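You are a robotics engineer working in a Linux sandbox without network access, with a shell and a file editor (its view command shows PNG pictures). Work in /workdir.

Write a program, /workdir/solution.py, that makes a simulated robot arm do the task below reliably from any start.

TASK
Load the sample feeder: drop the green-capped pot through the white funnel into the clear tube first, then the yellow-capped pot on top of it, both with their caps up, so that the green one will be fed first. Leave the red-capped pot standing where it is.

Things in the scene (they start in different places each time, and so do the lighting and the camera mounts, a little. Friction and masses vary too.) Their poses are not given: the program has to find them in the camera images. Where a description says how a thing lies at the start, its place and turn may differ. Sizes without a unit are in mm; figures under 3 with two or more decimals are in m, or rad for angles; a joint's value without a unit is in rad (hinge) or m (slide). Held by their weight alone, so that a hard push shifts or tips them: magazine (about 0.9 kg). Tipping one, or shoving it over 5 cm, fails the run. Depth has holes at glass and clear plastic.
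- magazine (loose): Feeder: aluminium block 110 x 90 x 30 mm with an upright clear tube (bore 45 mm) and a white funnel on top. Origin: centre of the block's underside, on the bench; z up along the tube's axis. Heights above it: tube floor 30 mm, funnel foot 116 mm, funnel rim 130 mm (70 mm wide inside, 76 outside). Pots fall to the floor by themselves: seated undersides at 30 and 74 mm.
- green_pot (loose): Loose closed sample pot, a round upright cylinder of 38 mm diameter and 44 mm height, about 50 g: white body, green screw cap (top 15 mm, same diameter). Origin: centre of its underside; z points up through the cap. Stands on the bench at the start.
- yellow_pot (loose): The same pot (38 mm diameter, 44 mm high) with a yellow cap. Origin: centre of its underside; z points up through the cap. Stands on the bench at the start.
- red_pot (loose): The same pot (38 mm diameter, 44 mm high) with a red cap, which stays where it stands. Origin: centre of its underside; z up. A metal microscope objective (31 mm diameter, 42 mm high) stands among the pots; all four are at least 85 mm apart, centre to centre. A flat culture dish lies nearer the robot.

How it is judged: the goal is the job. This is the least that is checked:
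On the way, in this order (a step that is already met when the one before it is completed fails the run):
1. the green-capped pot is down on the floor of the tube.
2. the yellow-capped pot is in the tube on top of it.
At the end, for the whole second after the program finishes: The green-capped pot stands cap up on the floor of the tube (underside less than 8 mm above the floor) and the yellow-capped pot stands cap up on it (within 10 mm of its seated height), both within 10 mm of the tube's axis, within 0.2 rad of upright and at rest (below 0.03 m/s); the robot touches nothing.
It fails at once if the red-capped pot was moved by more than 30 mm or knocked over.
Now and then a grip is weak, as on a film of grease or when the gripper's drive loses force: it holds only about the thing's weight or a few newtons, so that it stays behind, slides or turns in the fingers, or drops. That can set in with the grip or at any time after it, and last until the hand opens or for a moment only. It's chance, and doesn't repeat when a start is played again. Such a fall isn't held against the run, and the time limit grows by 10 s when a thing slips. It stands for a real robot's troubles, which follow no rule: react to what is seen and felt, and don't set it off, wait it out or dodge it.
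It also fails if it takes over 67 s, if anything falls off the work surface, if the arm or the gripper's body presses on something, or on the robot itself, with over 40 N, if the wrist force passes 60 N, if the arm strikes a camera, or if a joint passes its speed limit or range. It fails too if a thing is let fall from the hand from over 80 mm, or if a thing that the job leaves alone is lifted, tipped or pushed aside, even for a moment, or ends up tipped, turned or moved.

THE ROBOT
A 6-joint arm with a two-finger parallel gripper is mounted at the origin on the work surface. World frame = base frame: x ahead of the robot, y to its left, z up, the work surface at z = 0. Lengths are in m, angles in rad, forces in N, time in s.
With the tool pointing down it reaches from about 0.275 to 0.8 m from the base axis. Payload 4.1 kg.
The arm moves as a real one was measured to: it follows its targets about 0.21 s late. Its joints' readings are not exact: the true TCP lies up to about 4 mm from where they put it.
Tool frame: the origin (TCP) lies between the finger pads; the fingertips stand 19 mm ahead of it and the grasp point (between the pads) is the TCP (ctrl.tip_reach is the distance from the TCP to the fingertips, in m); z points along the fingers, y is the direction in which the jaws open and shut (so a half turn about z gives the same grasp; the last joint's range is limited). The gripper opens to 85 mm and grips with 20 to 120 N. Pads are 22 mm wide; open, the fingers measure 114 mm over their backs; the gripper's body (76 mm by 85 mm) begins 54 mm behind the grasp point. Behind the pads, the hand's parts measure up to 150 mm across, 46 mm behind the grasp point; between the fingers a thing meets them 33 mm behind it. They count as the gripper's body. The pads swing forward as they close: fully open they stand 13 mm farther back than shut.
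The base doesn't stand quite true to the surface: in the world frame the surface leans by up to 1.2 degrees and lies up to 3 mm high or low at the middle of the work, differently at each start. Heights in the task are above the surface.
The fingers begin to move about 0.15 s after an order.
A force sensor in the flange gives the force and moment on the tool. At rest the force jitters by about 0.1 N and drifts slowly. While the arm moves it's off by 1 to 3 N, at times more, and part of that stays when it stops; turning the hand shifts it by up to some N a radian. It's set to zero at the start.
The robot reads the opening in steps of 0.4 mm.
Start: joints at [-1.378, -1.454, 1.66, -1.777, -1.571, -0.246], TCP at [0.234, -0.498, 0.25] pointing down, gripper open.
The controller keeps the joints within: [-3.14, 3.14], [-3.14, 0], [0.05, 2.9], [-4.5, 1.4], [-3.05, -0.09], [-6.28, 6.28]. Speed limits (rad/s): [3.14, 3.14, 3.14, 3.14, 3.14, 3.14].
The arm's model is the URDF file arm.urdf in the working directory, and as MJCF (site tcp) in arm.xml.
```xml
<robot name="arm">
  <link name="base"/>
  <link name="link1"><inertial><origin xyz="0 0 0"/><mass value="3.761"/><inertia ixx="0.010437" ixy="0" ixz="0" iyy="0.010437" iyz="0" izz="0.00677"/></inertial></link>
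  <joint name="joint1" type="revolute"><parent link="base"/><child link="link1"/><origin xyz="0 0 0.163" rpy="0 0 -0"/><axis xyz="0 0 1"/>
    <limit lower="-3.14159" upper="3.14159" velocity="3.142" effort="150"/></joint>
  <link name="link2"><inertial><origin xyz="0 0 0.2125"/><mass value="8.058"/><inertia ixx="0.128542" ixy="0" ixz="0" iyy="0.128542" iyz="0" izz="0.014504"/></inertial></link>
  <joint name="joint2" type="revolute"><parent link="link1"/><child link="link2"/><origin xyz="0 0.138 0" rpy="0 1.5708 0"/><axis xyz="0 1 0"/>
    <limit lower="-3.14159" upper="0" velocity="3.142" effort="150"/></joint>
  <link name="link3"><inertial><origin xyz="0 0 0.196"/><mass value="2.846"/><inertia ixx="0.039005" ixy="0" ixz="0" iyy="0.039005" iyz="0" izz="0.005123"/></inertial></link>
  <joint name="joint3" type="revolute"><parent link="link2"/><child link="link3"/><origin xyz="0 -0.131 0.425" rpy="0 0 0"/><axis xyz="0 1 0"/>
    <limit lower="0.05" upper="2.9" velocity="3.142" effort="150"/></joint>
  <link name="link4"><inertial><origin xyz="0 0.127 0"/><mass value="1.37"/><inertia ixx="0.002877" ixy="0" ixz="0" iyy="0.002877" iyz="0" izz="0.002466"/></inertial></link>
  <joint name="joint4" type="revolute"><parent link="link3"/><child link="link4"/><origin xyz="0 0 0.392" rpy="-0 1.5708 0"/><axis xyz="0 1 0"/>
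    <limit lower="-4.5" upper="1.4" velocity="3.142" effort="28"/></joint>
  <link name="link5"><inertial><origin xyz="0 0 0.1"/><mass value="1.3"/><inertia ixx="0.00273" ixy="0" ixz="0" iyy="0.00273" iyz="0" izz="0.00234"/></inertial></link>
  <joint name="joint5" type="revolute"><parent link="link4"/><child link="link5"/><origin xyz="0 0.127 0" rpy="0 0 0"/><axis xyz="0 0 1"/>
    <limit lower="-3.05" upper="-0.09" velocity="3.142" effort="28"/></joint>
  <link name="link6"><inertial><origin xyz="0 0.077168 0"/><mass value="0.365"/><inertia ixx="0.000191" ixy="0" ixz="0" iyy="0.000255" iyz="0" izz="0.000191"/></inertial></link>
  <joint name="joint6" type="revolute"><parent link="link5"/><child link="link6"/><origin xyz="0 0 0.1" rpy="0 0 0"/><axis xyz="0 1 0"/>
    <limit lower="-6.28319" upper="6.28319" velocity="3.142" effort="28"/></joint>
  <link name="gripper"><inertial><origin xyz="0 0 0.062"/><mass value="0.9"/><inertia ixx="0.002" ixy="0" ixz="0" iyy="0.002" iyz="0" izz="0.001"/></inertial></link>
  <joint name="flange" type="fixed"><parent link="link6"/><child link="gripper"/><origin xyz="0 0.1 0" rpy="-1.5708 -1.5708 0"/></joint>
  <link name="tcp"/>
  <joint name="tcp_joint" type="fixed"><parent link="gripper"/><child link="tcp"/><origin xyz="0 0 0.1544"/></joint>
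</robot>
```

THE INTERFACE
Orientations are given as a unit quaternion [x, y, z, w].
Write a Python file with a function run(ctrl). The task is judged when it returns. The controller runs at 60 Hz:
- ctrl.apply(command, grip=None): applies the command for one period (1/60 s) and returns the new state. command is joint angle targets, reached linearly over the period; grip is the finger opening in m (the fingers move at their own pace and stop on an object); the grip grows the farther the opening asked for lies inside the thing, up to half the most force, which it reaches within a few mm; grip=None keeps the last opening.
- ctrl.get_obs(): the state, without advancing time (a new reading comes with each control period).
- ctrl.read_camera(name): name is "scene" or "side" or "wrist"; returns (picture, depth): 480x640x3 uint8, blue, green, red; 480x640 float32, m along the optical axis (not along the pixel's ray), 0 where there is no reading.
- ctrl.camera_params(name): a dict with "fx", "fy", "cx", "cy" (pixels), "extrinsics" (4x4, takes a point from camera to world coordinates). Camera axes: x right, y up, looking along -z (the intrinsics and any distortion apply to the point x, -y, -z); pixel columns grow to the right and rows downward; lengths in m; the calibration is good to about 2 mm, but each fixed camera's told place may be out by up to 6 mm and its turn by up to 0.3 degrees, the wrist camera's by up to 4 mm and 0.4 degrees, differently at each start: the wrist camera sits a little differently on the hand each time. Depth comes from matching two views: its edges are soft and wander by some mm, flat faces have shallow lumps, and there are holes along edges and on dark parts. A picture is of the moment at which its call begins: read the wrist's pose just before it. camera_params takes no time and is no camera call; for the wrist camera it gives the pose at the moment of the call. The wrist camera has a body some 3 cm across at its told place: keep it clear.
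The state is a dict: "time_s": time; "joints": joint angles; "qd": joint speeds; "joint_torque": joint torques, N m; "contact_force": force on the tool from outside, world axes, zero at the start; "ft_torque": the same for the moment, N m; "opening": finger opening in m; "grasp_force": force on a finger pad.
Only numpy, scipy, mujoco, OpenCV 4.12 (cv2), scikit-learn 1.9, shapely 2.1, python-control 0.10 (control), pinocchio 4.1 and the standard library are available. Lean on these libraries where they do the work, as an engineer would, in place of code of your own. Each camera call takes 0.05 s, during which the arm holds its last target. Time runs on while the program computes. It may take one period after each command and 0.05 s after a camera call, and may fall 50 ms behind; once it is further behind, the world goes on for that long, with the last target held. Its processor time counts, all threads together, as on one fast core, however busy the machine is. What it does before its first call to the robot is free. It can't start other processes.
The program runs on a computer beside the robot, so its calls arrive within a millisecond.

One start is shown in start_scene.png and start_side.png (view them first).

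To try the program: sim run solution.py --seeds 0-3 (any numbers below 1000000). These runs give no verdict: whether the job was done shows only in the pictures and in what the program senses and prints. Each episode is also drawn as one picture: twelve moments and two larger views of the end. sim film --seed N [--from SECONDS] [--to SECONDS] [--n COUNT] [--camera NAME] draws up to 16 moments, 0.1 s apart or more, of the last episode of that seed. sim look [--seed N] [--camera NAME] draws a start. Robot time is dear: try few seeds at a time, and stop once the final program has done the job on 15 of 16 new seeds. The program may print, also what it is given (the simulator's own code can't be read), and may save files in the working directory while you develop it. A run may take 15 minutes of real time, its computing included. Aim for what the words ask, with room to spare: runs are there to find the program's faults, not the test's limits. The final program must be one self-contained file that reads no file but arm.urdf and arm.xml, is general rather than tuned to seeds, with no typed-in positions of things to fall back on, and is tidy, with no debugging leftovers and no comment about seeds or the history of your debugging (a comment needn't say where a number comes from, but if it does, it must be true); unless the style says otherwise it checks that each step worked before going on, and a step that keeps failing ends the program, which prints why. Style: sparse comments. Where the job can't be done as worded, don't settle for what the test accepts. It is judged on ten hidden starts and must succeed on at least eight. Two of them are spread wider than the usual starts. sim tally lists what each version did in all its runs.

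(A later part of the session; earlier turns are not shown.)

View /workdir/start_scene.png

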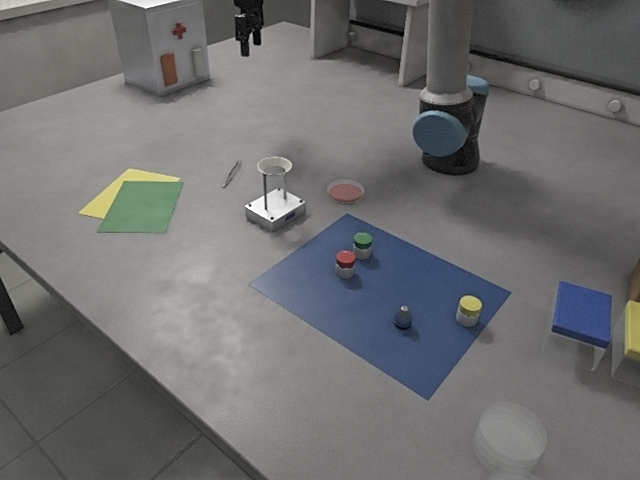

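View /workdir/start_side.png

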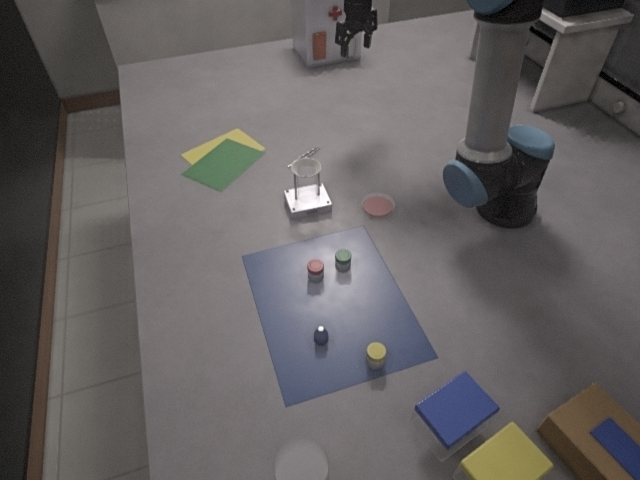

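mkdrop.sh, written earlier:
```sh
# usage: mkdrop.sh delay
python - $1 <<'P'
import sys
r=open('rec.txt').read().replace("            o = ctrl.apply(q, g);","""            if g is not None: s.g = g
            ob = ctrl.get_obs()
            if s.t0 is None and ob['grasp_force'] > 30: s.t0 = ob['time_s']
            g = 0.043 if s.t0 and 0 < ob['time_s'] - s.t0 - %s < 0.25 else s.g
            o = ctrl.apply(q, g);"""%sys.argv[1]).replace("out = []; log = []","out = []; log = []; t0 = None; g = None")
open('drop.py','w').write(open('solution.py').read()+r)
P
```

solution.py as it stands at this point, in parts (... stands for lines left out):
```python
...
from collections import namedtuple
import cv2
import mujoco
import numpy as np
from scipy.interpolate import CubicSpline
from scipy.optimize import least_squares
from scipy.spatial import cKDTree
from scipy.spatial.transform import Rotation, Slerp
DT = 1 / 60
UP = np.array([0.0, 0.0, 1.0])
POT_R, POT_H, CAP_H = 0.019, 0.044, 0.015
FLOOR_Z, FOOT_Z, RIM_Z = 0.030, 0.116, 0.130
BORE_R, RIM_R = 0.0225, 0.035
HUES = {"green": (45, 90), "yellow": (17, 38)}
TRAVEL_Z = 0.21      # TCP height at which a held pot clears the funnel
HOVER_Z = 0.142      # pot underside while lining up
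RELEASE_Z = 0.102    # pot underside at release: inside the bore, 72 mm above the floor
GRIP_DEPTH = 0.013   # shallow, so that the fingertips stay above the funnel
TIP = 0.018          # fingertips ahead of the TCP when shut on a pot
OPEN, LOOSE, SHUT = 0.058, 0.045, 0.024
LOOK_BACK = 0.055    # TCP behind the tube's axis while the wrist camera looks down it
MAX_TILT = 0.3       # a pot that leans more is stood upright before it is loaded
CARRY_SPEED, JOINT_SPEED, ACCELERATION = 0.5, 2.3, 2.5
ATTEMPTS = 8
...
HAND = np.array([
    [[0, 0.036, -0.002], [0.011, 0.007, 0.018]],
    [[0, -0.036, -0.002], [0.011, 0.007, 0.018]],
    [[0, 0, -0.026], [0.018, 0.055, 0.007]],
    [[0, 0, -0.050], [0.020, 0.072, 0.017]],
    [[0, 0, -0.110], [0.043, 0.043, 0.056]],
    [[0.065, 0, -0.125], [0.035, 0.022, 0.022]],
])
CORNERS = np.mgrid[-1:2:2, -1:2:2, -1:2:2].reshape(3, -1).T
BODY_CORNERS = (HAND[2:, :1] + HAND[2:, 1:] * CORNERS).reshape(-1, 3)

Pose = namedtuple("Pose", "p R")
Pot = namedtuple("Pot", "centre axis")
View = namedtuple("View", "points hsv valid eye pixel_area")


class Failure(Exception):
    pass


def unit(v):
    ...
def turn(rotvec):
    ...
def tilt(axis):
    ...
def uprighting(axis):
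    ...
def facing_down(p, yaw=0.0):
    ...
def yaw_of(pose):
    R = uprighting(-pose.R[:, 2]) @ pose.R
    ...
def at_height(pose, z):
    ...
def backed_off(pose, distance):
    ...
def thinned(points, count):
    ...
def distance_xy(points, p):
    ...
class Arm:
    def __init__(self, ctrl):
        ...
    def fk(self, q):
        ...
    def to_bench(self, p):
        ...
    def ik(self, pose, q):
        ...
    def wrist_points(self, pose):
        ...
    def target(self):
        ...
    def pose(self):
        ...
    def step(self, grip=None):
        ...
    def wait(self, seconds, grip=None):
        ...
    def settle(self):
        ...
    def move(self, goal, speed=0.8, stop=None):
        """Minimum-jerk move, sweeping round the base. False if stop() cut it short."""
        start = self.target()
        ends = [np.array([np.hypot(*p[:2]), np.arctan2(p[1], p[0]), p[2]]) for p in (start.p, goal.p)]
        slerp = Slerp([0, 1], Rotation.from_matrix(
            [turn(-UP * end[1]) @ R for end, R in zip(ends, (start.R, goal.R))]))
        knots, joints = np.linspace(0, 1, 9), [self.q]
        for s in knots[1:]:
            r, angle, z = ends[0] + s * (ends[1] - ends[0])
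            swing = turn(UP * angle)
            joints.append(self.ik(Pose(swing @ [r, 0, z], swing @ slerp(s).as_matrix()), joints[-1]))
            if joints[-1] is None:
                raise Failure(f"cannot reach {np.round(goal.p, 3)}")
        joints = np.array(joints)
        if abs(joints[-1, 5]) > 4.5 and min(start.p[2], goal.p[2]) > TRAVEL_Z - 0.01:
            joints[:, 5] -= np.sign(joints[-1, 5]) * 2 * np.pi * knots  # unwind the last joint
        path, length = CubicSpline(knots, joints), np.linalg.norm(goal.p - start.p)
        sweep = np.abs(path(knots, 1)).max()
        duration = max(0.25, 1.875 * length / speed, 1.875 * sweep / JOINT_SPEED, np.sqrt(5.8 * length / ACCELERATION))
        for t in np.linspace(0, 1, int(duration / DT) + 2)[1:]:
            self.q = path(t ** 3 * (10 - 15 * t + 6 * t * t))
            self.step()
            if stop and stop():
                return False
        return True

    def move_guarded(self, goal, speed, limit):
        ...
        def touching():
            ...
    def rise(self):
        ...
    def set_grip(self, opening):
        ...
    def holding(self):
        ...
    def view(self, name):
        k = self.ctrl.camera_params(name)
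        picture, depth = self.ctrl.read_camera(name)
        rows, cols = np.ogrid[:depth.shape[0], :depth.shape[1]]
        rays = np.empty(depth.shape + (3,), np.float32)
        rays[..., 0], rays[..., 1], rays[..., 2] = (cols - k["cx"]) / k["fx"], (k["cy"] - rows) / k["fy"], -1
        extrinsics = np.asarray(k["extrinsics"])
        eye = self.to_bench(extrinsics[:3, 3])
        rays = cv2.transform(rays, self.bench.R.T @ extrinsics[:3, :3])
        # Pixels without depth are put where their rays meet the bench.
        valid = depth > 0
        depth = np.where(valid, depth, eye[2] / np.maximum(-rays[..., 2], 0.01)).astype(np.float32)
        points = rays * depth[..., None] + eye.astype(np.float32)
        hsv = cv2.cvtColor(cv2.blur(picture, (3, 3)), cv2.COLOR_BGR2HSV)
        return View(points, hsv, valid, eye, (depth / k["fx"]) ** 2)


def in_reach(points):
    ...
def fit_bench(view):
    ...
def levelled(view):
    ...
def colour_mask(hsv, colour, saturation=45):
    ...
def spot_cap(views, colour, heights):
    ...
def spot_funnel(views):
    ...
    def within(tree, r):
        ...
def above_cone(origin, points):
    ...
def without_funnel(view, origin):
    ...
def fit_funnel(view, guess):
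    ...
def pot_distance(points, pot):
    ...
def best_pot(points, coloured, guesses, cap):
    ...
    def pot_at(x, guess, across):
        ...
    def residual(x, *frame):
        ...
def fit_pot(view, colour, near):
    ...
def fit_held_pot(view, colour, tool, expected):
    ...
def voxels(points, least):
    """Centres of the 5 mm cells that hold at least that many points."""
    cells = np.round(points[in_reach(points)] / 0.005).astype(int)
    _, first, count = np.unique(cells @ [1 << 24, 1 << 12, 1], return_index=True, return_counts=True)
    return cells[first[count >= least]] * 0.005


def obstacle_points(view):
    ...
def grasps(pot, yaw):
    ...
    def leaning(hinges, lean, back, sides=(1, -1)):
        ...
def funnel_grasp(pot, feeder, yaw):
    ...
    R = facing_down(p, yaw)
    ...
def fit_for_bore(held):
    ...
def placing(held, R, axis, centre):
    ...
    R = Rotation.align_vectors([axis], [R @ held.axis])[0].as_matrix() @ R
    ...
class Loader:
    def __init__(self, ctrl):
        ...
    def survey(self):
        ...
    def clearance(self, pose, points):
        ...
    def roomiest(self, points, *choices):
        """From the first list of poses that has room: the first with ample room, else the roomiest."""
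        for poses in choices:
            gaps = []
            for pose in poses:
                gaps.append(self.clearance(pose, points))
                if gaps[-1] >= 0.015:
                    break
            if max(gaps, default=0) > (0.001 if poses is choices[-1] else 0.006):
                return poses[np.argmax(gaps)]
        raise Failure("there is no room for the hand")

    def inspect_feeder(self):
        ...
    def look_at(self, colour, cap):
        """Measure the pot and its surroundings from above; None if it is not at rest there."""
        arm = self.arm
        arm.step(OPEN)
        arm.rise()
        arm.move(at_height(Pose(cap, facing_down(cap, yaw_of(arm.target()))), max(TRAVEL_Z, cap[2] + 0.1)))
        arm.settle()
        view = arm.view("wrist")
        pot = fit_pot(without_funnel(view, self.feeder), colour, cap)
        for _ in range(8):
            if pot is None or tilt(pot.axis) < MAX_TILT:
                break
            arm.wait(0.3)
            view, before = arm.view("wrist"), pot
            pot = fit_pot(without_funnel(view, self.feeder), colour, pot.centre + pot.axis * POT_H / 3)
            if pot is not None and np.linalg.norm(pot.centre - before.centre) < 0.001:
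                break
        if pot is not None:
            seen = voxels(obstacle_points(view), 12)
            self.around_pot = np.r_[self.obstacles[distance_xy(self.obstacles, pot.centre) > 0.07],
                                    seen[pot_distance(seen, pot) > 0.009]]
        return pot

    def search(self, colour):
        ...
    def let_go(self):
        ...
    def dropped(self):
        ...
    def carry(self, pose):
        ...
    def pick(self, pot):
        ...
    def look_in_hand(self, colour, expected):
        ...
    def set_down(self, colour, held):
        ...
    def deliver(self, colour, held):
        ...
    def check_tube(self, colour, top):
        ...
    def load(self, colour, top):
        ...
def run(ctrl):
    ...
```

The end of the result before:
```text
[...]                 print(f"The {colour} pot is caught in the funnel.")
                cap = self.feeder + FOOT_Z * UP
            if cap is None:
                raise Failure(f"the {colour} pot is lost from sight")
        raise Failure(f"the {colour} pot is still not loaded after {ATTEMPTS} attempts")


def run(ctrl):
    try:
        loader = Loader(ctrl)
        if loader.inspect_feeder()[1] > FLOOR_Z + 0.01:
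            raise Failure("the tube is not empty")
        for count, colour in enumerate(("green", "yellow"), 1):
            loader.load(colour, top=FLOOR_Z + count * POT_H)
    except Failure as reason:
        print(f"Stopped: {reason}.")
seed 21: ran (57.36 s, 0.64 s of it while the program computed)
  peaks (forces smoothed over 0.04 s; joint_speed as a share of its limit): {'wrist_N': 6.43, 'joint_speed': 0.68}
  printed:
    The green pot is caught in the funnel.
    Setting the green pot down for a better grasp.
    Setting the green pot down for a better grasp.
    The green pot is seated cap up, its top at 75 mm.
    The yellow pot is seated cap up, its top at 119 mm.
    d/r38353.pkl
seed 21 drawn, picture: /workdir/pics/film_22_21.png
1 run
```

```bash
cd /workdir; cat > edit.py <<'E'
s=open('solution.py').read()
def rep(a,b):
    global s
    assert s.count(a)==1,a
    s=s.replace(a,b)
rep('"points hsv valid eye pixel_area"','"points hsv valid pixel_area"')
rep("View(points, hsv, valid, eye, ","View(points, hsv, valid, ")
rep("Measure the pot and its surroundings from above; None if it is not at rest there.","Measure the pot and its surroundings from above, letting a fallen one roll out; None if it is gone.")
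rep('''        for poses in choices:
            gaps = []
            for pose in poses:
                gaps.append(self.clearance(pose, points))
                if gaps[-1] >= 0.015:
                    break
            if max(gaps, default=0) > (0.001 if poses is choices[-1] else 0.006):
                return poses[np.argmax(gaps)]
        raise Failure("there is no room for the hand")
''','''        best, widest = None, 0.001
        for poses in choices:
            for pose in poses:
                gap = self.clearance(pose, points)
                if gap > widest:
                    best, widest = pose, gap
                if gap >= 0.015:
                    break
            if widest > 0.006:
                break
        if best is None:
            raise Failure("there is no room for the hand")
        return best
''')
rep('''        duration = max(0.25, 1.875 * length / speed, 1.875 * sweep / JOINT_SPEED, np.sqrt(5.8 * length / ACCELERATION))''','''        duration = max(0.25, 1.875 * max(length / speed, sweep / JOINT_SPEED), np.sqrt(5.8 * length / ACCELERATION))''')
rep('''    return cells[first''','''    return cells[first''')
open('solution.py','w').write(s)
E
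python edit.py; awk 'length>120' solution.py; sed -n 365,430p solution.py; sim run solution.py --seeds 100-107
```

```text
                            x_scale=0.01, max_nfev=20, ftol=1e-3)
        fits.append((fit.cost, pot_at(fit.x, *frame)))
    pot = min(fits, key=lambda f: f[0])[1]
    if coloured.sum() < 10 and pot.axis @ (cap - pot.centre) < 0:
        pot = Pot(pot.centre, -pot.axis)
    error = np.abs(pot_distance(points, pot))
    return pot if np.sum(error < 0.002) > max(0.6 * np.sum(error < 0.008), 0.3 * len(points)) else None


def fit_pot(view, colour, near):
    """Pose of the loose pot whose cap is near the given place, or None."""
    z = view.points[..., 2]
    region = view.valid & (distance_xy(view.points, near) < 0.07) & (z < near[2] + 0.06)
    region &= z > max(0.009, near[2] - 0.03)
    points, coloured = view.points[region].astype(float), colour_mask(view.hsv[region], colour)
    cap = np.median(points[coloured], axis=0) if coloured.sum() > 200 else near
    close = distance_xy(points, cap) < 0.044
    if np.sum(distance_xy(points, cap) < 0.022) < 300:
        return None
    top = np.percentile(points[distance_xy(points, cap) < 0.022, 2], 85)
    middle = np.median(points[(distance_xy(points, cap) < 0.035) & (np.abs(points[:, 2] - top) < 0.006)], axis=0)
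    points, coloured = thinned(points[close], 500), thinned(coloured[close], 500)
    guesses = [Pot(np.r_[middle[:2], top - POT_H / 2], sign * UP) for sign in (1, -1)]
    for angle in np.radians(np.arange(0, 360, 60)):
        axis = np.array([np.cos(angle), np.sin(angle), 0])
        guesses.append(Pot(np.r_[cap[:2], top - POT_R] - axis * POT_H / 3, axis))
    pot = best_pot(points, coloured, guesses, cap)
    if pot is not None and tilt(pot.axis) < 0.08:
        pot = Pot(pot.centre + (pot.axis - UP) * POT_H / 2, UP)
    return pot


def fit_held_pot(view, colour, tool, expected):
    """Pose of the pot in the tool frame, or None if it is not between the fingers."""
    region = view.valid & (view.points[..., 2] > 0.012) & (view.hsv[..., 2] > 35)
    points = (view.points[region] - tool.p) @ tool.R
    between = (np.abs(points[:, 1]) < POT_R) & (points[:, 2] > -0.028) & (pot_distance(points, expected) < 0.015)
    if between.sum() < 1500:
        return None
    coloured = colour_mask(thinned(view.hsv[region][between], 700), colour)
    guesses = [Pot(expected.centre, turn([0, swing, 0]) @ expected.axis) for swing in (0, -0.9, 0.9, np.pi)]
    return best_pot(thinned(points[between], 700), coloured, guesses, expected.centre + expected.axis * POT_H)


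def voxels(points, least):
    """Centres of the 5 mm cells that hold at least that many points."""
    cells = np.round(points[in_reach(points)] / 0.005).astype(int)
    _, first, count = np.unique(cells @ [1 << 24, 1 << 12, 1], return_index=True, return_counts=True)
    return cells[first[count >= least]] * 0.005


def obstacle_points(view):
    """Whatever stands on the bench; wide holes in the depth count as low glassware."""
    z = view.points[..., 2]
    holes = cv2.erode((~view.valid).astype(np.uint8), np.ones((7, 7), np.uint8)) > 0
    return np.r_[view.points[view.valid & (z > 0.014) & (z < 0.17)], view.points[holes] + 0.01 * UP]


def grasps(pot, yaw):
    """The wanted tool poses for taking the pot, and those that will do to move it clear; least turn first."""
    def leaning(hinges, lean, back, sides=(1, -1)):
        poses = []
        for hinge in hinges:
            z = turn(-hinge * lean) @ -UP
            poses += [Pose(pot.centre - back * z, np.c_[np.cross(y, z), y, z]) for y in np.outer(sides, hinge)]
        return sorted(poses, key=lambda pose: -np.trace(pose.R.T @ headings[0]))
seed 100: ran (27.21 s, 0.88 s of it while the program computed)
  peaks (forces smoothed over 0.04 s; joint_speed as a share of its limit): {'wrist_N': 6.95, 'joint_speed': 0.44}
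  printed:
    The green pot is seated cap up, its top at 75 mm.
    The yellow pot is seated cap up, its top at 119 mm.
seed 101: ran (26.96 s, 0.97 s of it while the program computed)
  peaks (forces smoothed over 0.04 s; joint_speed as a share of its limit): {'wrist_N': 8.15, 'joint_speed': 0.42}
  printed:
    The green pot is seated cap up, its top at 75 mm.
    The yellow pot is seated cap up, its top at 119 mm.
seed 102: ran (32.59 s, 1.09 s of it while the program computed)
  peaks (forces smoothed over 0.04 s; joint_speed as a share of its limit): {'wrist_N': 6.17, 'joint_speed': 0.48}
  printed:
    The green pot slipped or moved; looking for it.
    The green pot is seated cap up, its top at 75 mm.
    The yellow pot is seated cap up, its top at 119 mm.
seed 103: ran (27.97 s, 0.64 s of it while the program computed)
  peaks (forces smoothed over 0.04 s; joint_speed as a share of its limit): {'wrist_N': 6.91, 'joint_speed': 0.51}
  printed:
    The green pot is seated cap up, its top at 75 mm.
    The yellow pot is seated cap up, its top at 119 mm.
seed 104: ran (26.57 s, 0.66 s of it while the program computed)
  peaks (forces smoothed over 0.04 s; joint_speed as a share of its limit): {'wrist_N': 9.32, 'joint_speed': 0.41}
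  printed:
    The green pot is seated cap up, its top at 75 mm.
    The yellow pot is seated cap up, its top at 119 mm.
seed 105: ran (25.22 s, 0.21 s of it while the program computed)
  peaks (forces smoothed over 0.04 s; joint_speed as a share of its limit): {'wrist_N': 7.47, 'joint_speed': 0.4}
  printed:
    The green pot is seated cap up, its top at 75 mm.
    The yellow pot is seated cap up, its top at 119 mm.
seed 106: ran (25.61 s, 0.33 s of it while the program computed)
  peaks (forces smoothed over 0.04 s; joint_speed as a share of its limit): {'wrist_N': 7.25, 'joint_speed': 0.41}
  printed:
    The green pot is seated cap up, its top at 75 mm.
    The yellow pot is seated cap up, its top at 119 mm.
seed 107: ran (26.86 s, 0.54 s of it while the program computed)
  peaks (forces smoothed over 0.04 s; joint_speed as a share of its limit): {'wrist_N': 6.05, 'joint_speed': 0.51}
  printed:
    The green pot is seated cap up, its top at 75 mm.
    The yellow pot is seated cap up, its top at 119 mm.
seed 100 drawn, picture: /workdir/pics/film_30_100.png
seed 101 drawn, picture: /workdir/pics/film_30_101.png
seed 102 drawn, picture: /workdir/pics/film_30_102.png
seed 103 drawn, picture: /workdir/pics/film_30_103.png
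seed 104 drawn, picture: /workdir/pics/film_30_104.png
seed 105 drawn, picture: /workdir/pics/film_30_105.png
seed 106 drawn, picture: /workdir/pics/film_30_106.png
seed 107 drawn, picture: /workdir/pics/film_30_107.png
8 run
```

```bash
cd /workdir; sim run solution.py --seeds 108-115 | grep -v drawn; python - <<'E'
import cv2,glob,numpy as np
for k,name in ((100,'m.png'),(108,'m2.png')):
    T=[]
    for s in range(k,k+8):
        im=cv2.imread(glob.glob(f'pics/film_*_{s}.png')[0])
        a=cv2.resize(im[40:200,50:270],(330,240));b=cv2.resize(im[490:650,950:1170],(330,240));c=cv2.resize(im[675:,:600],(320,240))
        T.append(np.hstack([a,b,c]))
    cv2.imwrite(name,np.vstack([np.hstack(T[i:i+2]) for i in range(0,8,2)]))
E
```

View /workdir/m.png

View /workdir/m2.png

```text
seed 108: ran (27.59 s, 0.91 s of it while the program computed)
  peaks (forces smoothed over 0.04 s; joint_speed as a share of its limit): {'wrist_N': 8.15, 'joint_speed': 0.41}
  printed:
    The green pot is seated cap up, its top at 75 mm.
    The yellow pot is seated cap up, its top at 119 mm.
seed 109: ran (26.63 s, 1.1 s of it while the program computed)
  peaks (forces smoothed over 0.04 s; joint_speed as a share of its limit): {'wrist_N': 8.81, 'joint_speed': 0.46}
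  printed:
    The green pot is seated cap up, its top at 75 mm.
    The yellow pot is seated cap up, its top at 119 mm.
seed 110: ran (27.47 s, 1.22 s of it while the program computed)
  peaks (forces smoothed over 0.04 s; joint_speed as a share of its limit): {'wrist_N': 7.09, 'joint_speed': 0.41}
  printed:
    The green pot is seated cap up, its top at 75 mm.
    The yellow pot is seated cap up, its top at 119 mm.
seed 111: ran (27.88 s, 1.15 s of it while the program computed)
  peaks (forces smoothed over 0.04 s; joint_speed as a share of its limit): {'wrist_N': 6.73, 'joint_speed': 0.44}
  printed:
    The green pot is seated cap up, its top at 75 mm.
    The yellow pot is seated cap up, its top at 119 mm.
seed 112: ran (26.42 s, 0.14 s of it while the program computed)
  peaks (forces smoothed over 0.04 s; joint_speed as a share of its limit): {'wrist_N': 5.93, 'joint_speed': 0.4}
  printed:
    The green pot is seated cap up, its top at 75 mm.
    The yellow pot is seated cap up, its top at 119 mm.
seed 113: ran (26.37 s, 0.25 s of it while the program computed)
  peaks (forces smoothed over 0.04 s; joint_speed as a share of its limit): {'wrist_N': 6.91, 'joint_speed': 0.45}
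  printed:
    The green pot is seated cap up, its top at 75 mm.
    The yellow pot is seated cap up, its top at 119 mm.
seed 114: ran (26.42 s, 0.27 s of it while the program computed)
  peaks (forces smoothed over 0.04 s; joint_speed as a share of its limit): {'wrist_N': 7.28, 'joint_speed': 0.41}
  printed:
    The green pot is seated cap up, its top at 75 mm.
    The yellow pot is seated cap up, its top at 119 mm.
seed 115: ran (27.75 s, 0.2 s of it while the program computed)
  peaks (forces smoothed over 0.04 s; joint_speed as a share of its limit): {'wrist_N': 6.64, 'joint_speed': 0.5}
  printed:
    The green pot is seated cap up, its top at 75 mm.
    The yellow pot is seated cap up, its top at 119 mm.
8 run
```

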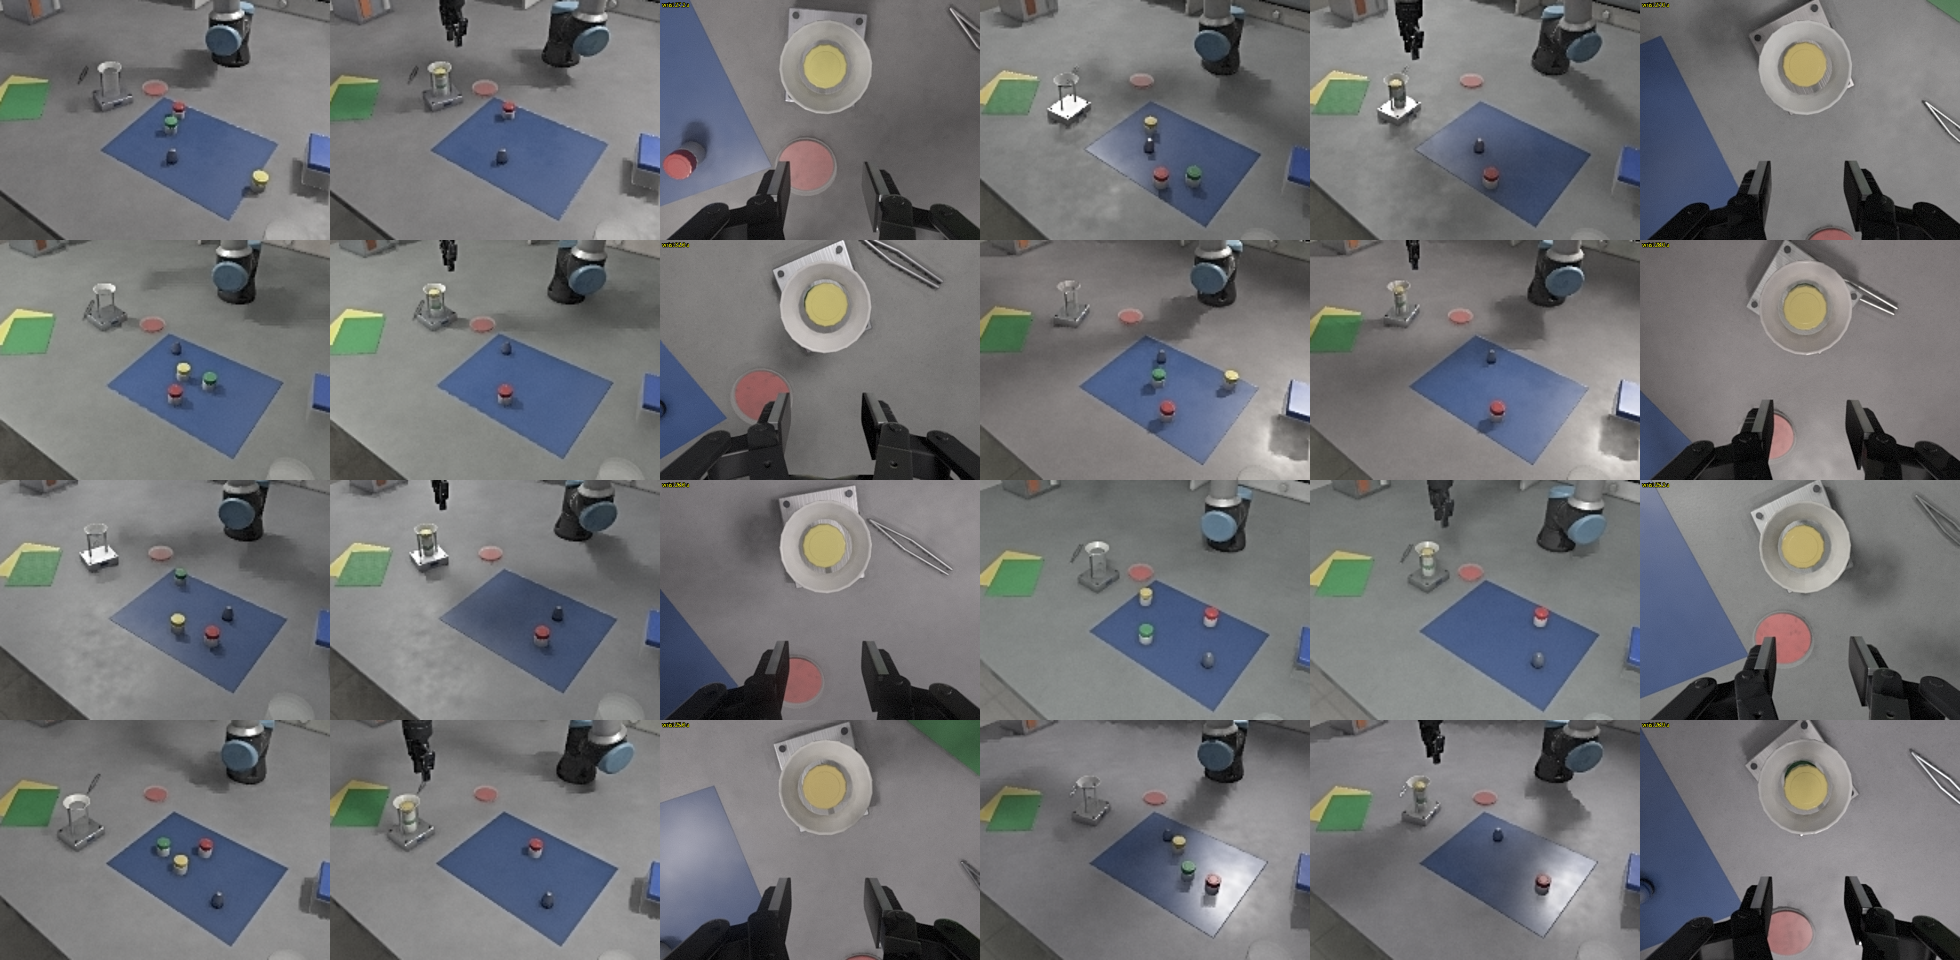

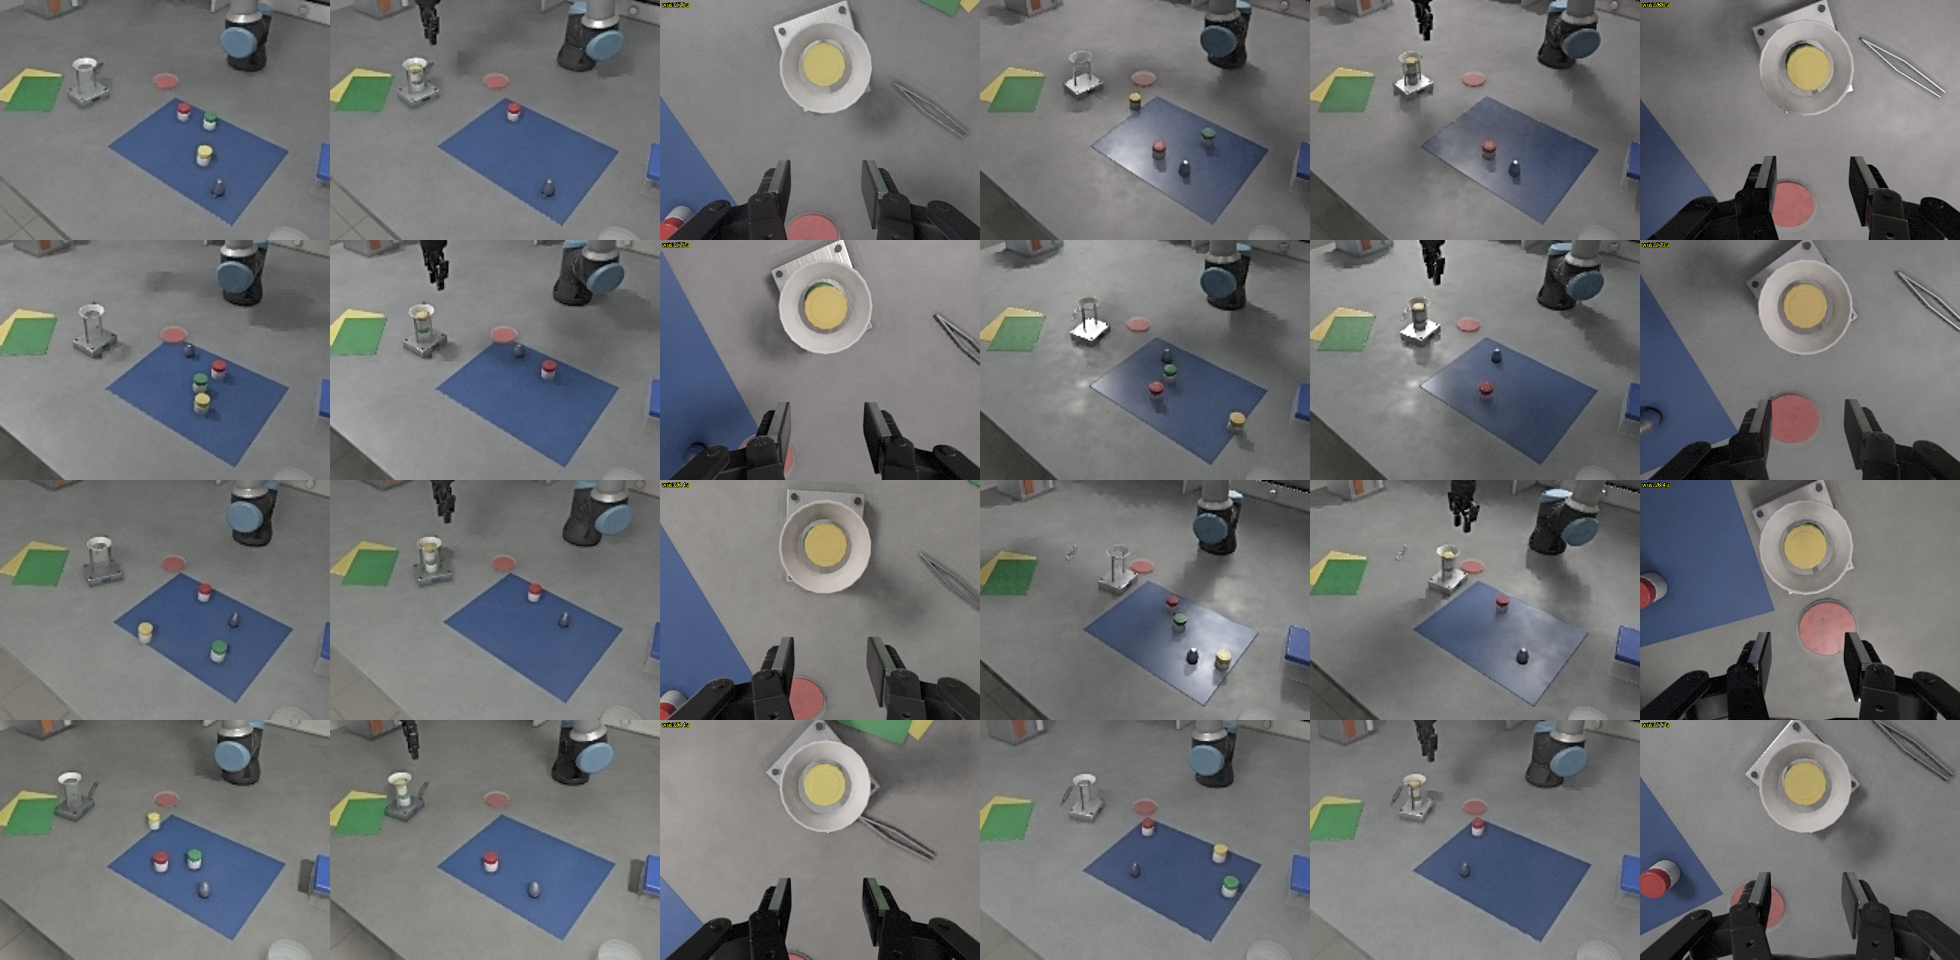

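```bash
cd /workdir; sim film --seed 102 --from 5.8 --to 9.5 --n 12 --camera wrist; cp $(ls -t pics/part_*_102.png | head -1) /tmp/s.png; sim tally | tail -40; rm -rf d a.py v.py off.py edit.py dev.py drop.py flip.py probe.py dbg_old.py rec.txt mkdrop.sh m.png m2.png __pycache__; grep -ciE "dbg|seed [0-9]" solution.py; ls
```

View /tmp/s.png

```text
picture: /workdir/pics/part_2_102.png
version 1, probe.py: 1 runs, on seeds 4; peak wrist force 1 N, highest fall 0 mm, largest shift of a thing to be left alone 0 mm
version 2, dev.py: 2 runs, on seeds 3-4; peak wrist force 7 N, highest fall 48 mm, largest shift of a thing to be left alone 0 mm
version 3, dev.py: 6 runs, on seeds 10-15; peak wrist force 9 N, highest fall 53 mm, largest shift of a thing to be left alone 0 mm
version 4, drop.py: 3 runs, on seeds 13-15; peak wrist force 7 N, highest fall 128 mm, largest shift of a thing to be left alone 0 mm
version 5, drop.py: 2 runs, on seeds 13,15; peak wrist force 9 N, highest fall 128 mm, largest shift of a thing to be left alone 0 mm
version 6, flip.py: 1 runs, on seeds 20; peak wrist force 9 N, highest fall 37 mm, largest shift of a thing to be left alone 0 mm
version 7, drop.py: 3 runs, on seeds 21-23; peak wrist force 9 N, highest fall 75 mm, largest shift of a thing to be left alone 0 mm
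version 8, drop.py: 1 runs, on seeds 21; peak wrist force 12 N, highest fall 51 mm, largest shift of a thing to be left alone 0 mm
version 9, drop.py: 2 runs, on seeds 21,24; peak wrist force 7 N, highest fall 106 mm, largest shift of a thing to be left alone 0 mm
version 10, drop.py: 1 runs, on seeds 21; peak wrist force 6 N, highest fall 53 mm, largest shift of a thing to be left alone 0 mm
version 11, solution.py as it stands: 16 runs, on seeds 100-115; peak wrist force 9 N, highest fall 56 mm, largest shift of a thing to be left alone 0 mm
0
arm.urdf
arm.xml
pics
solution.py
start_scene.png
start_side.png
```

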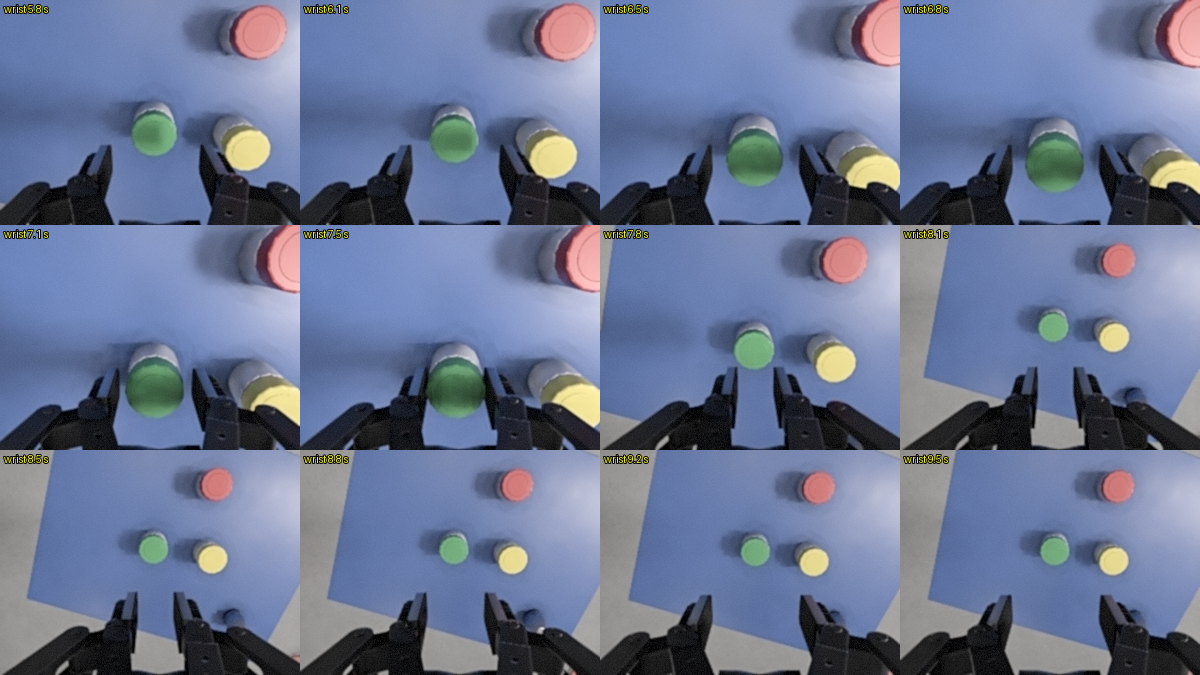

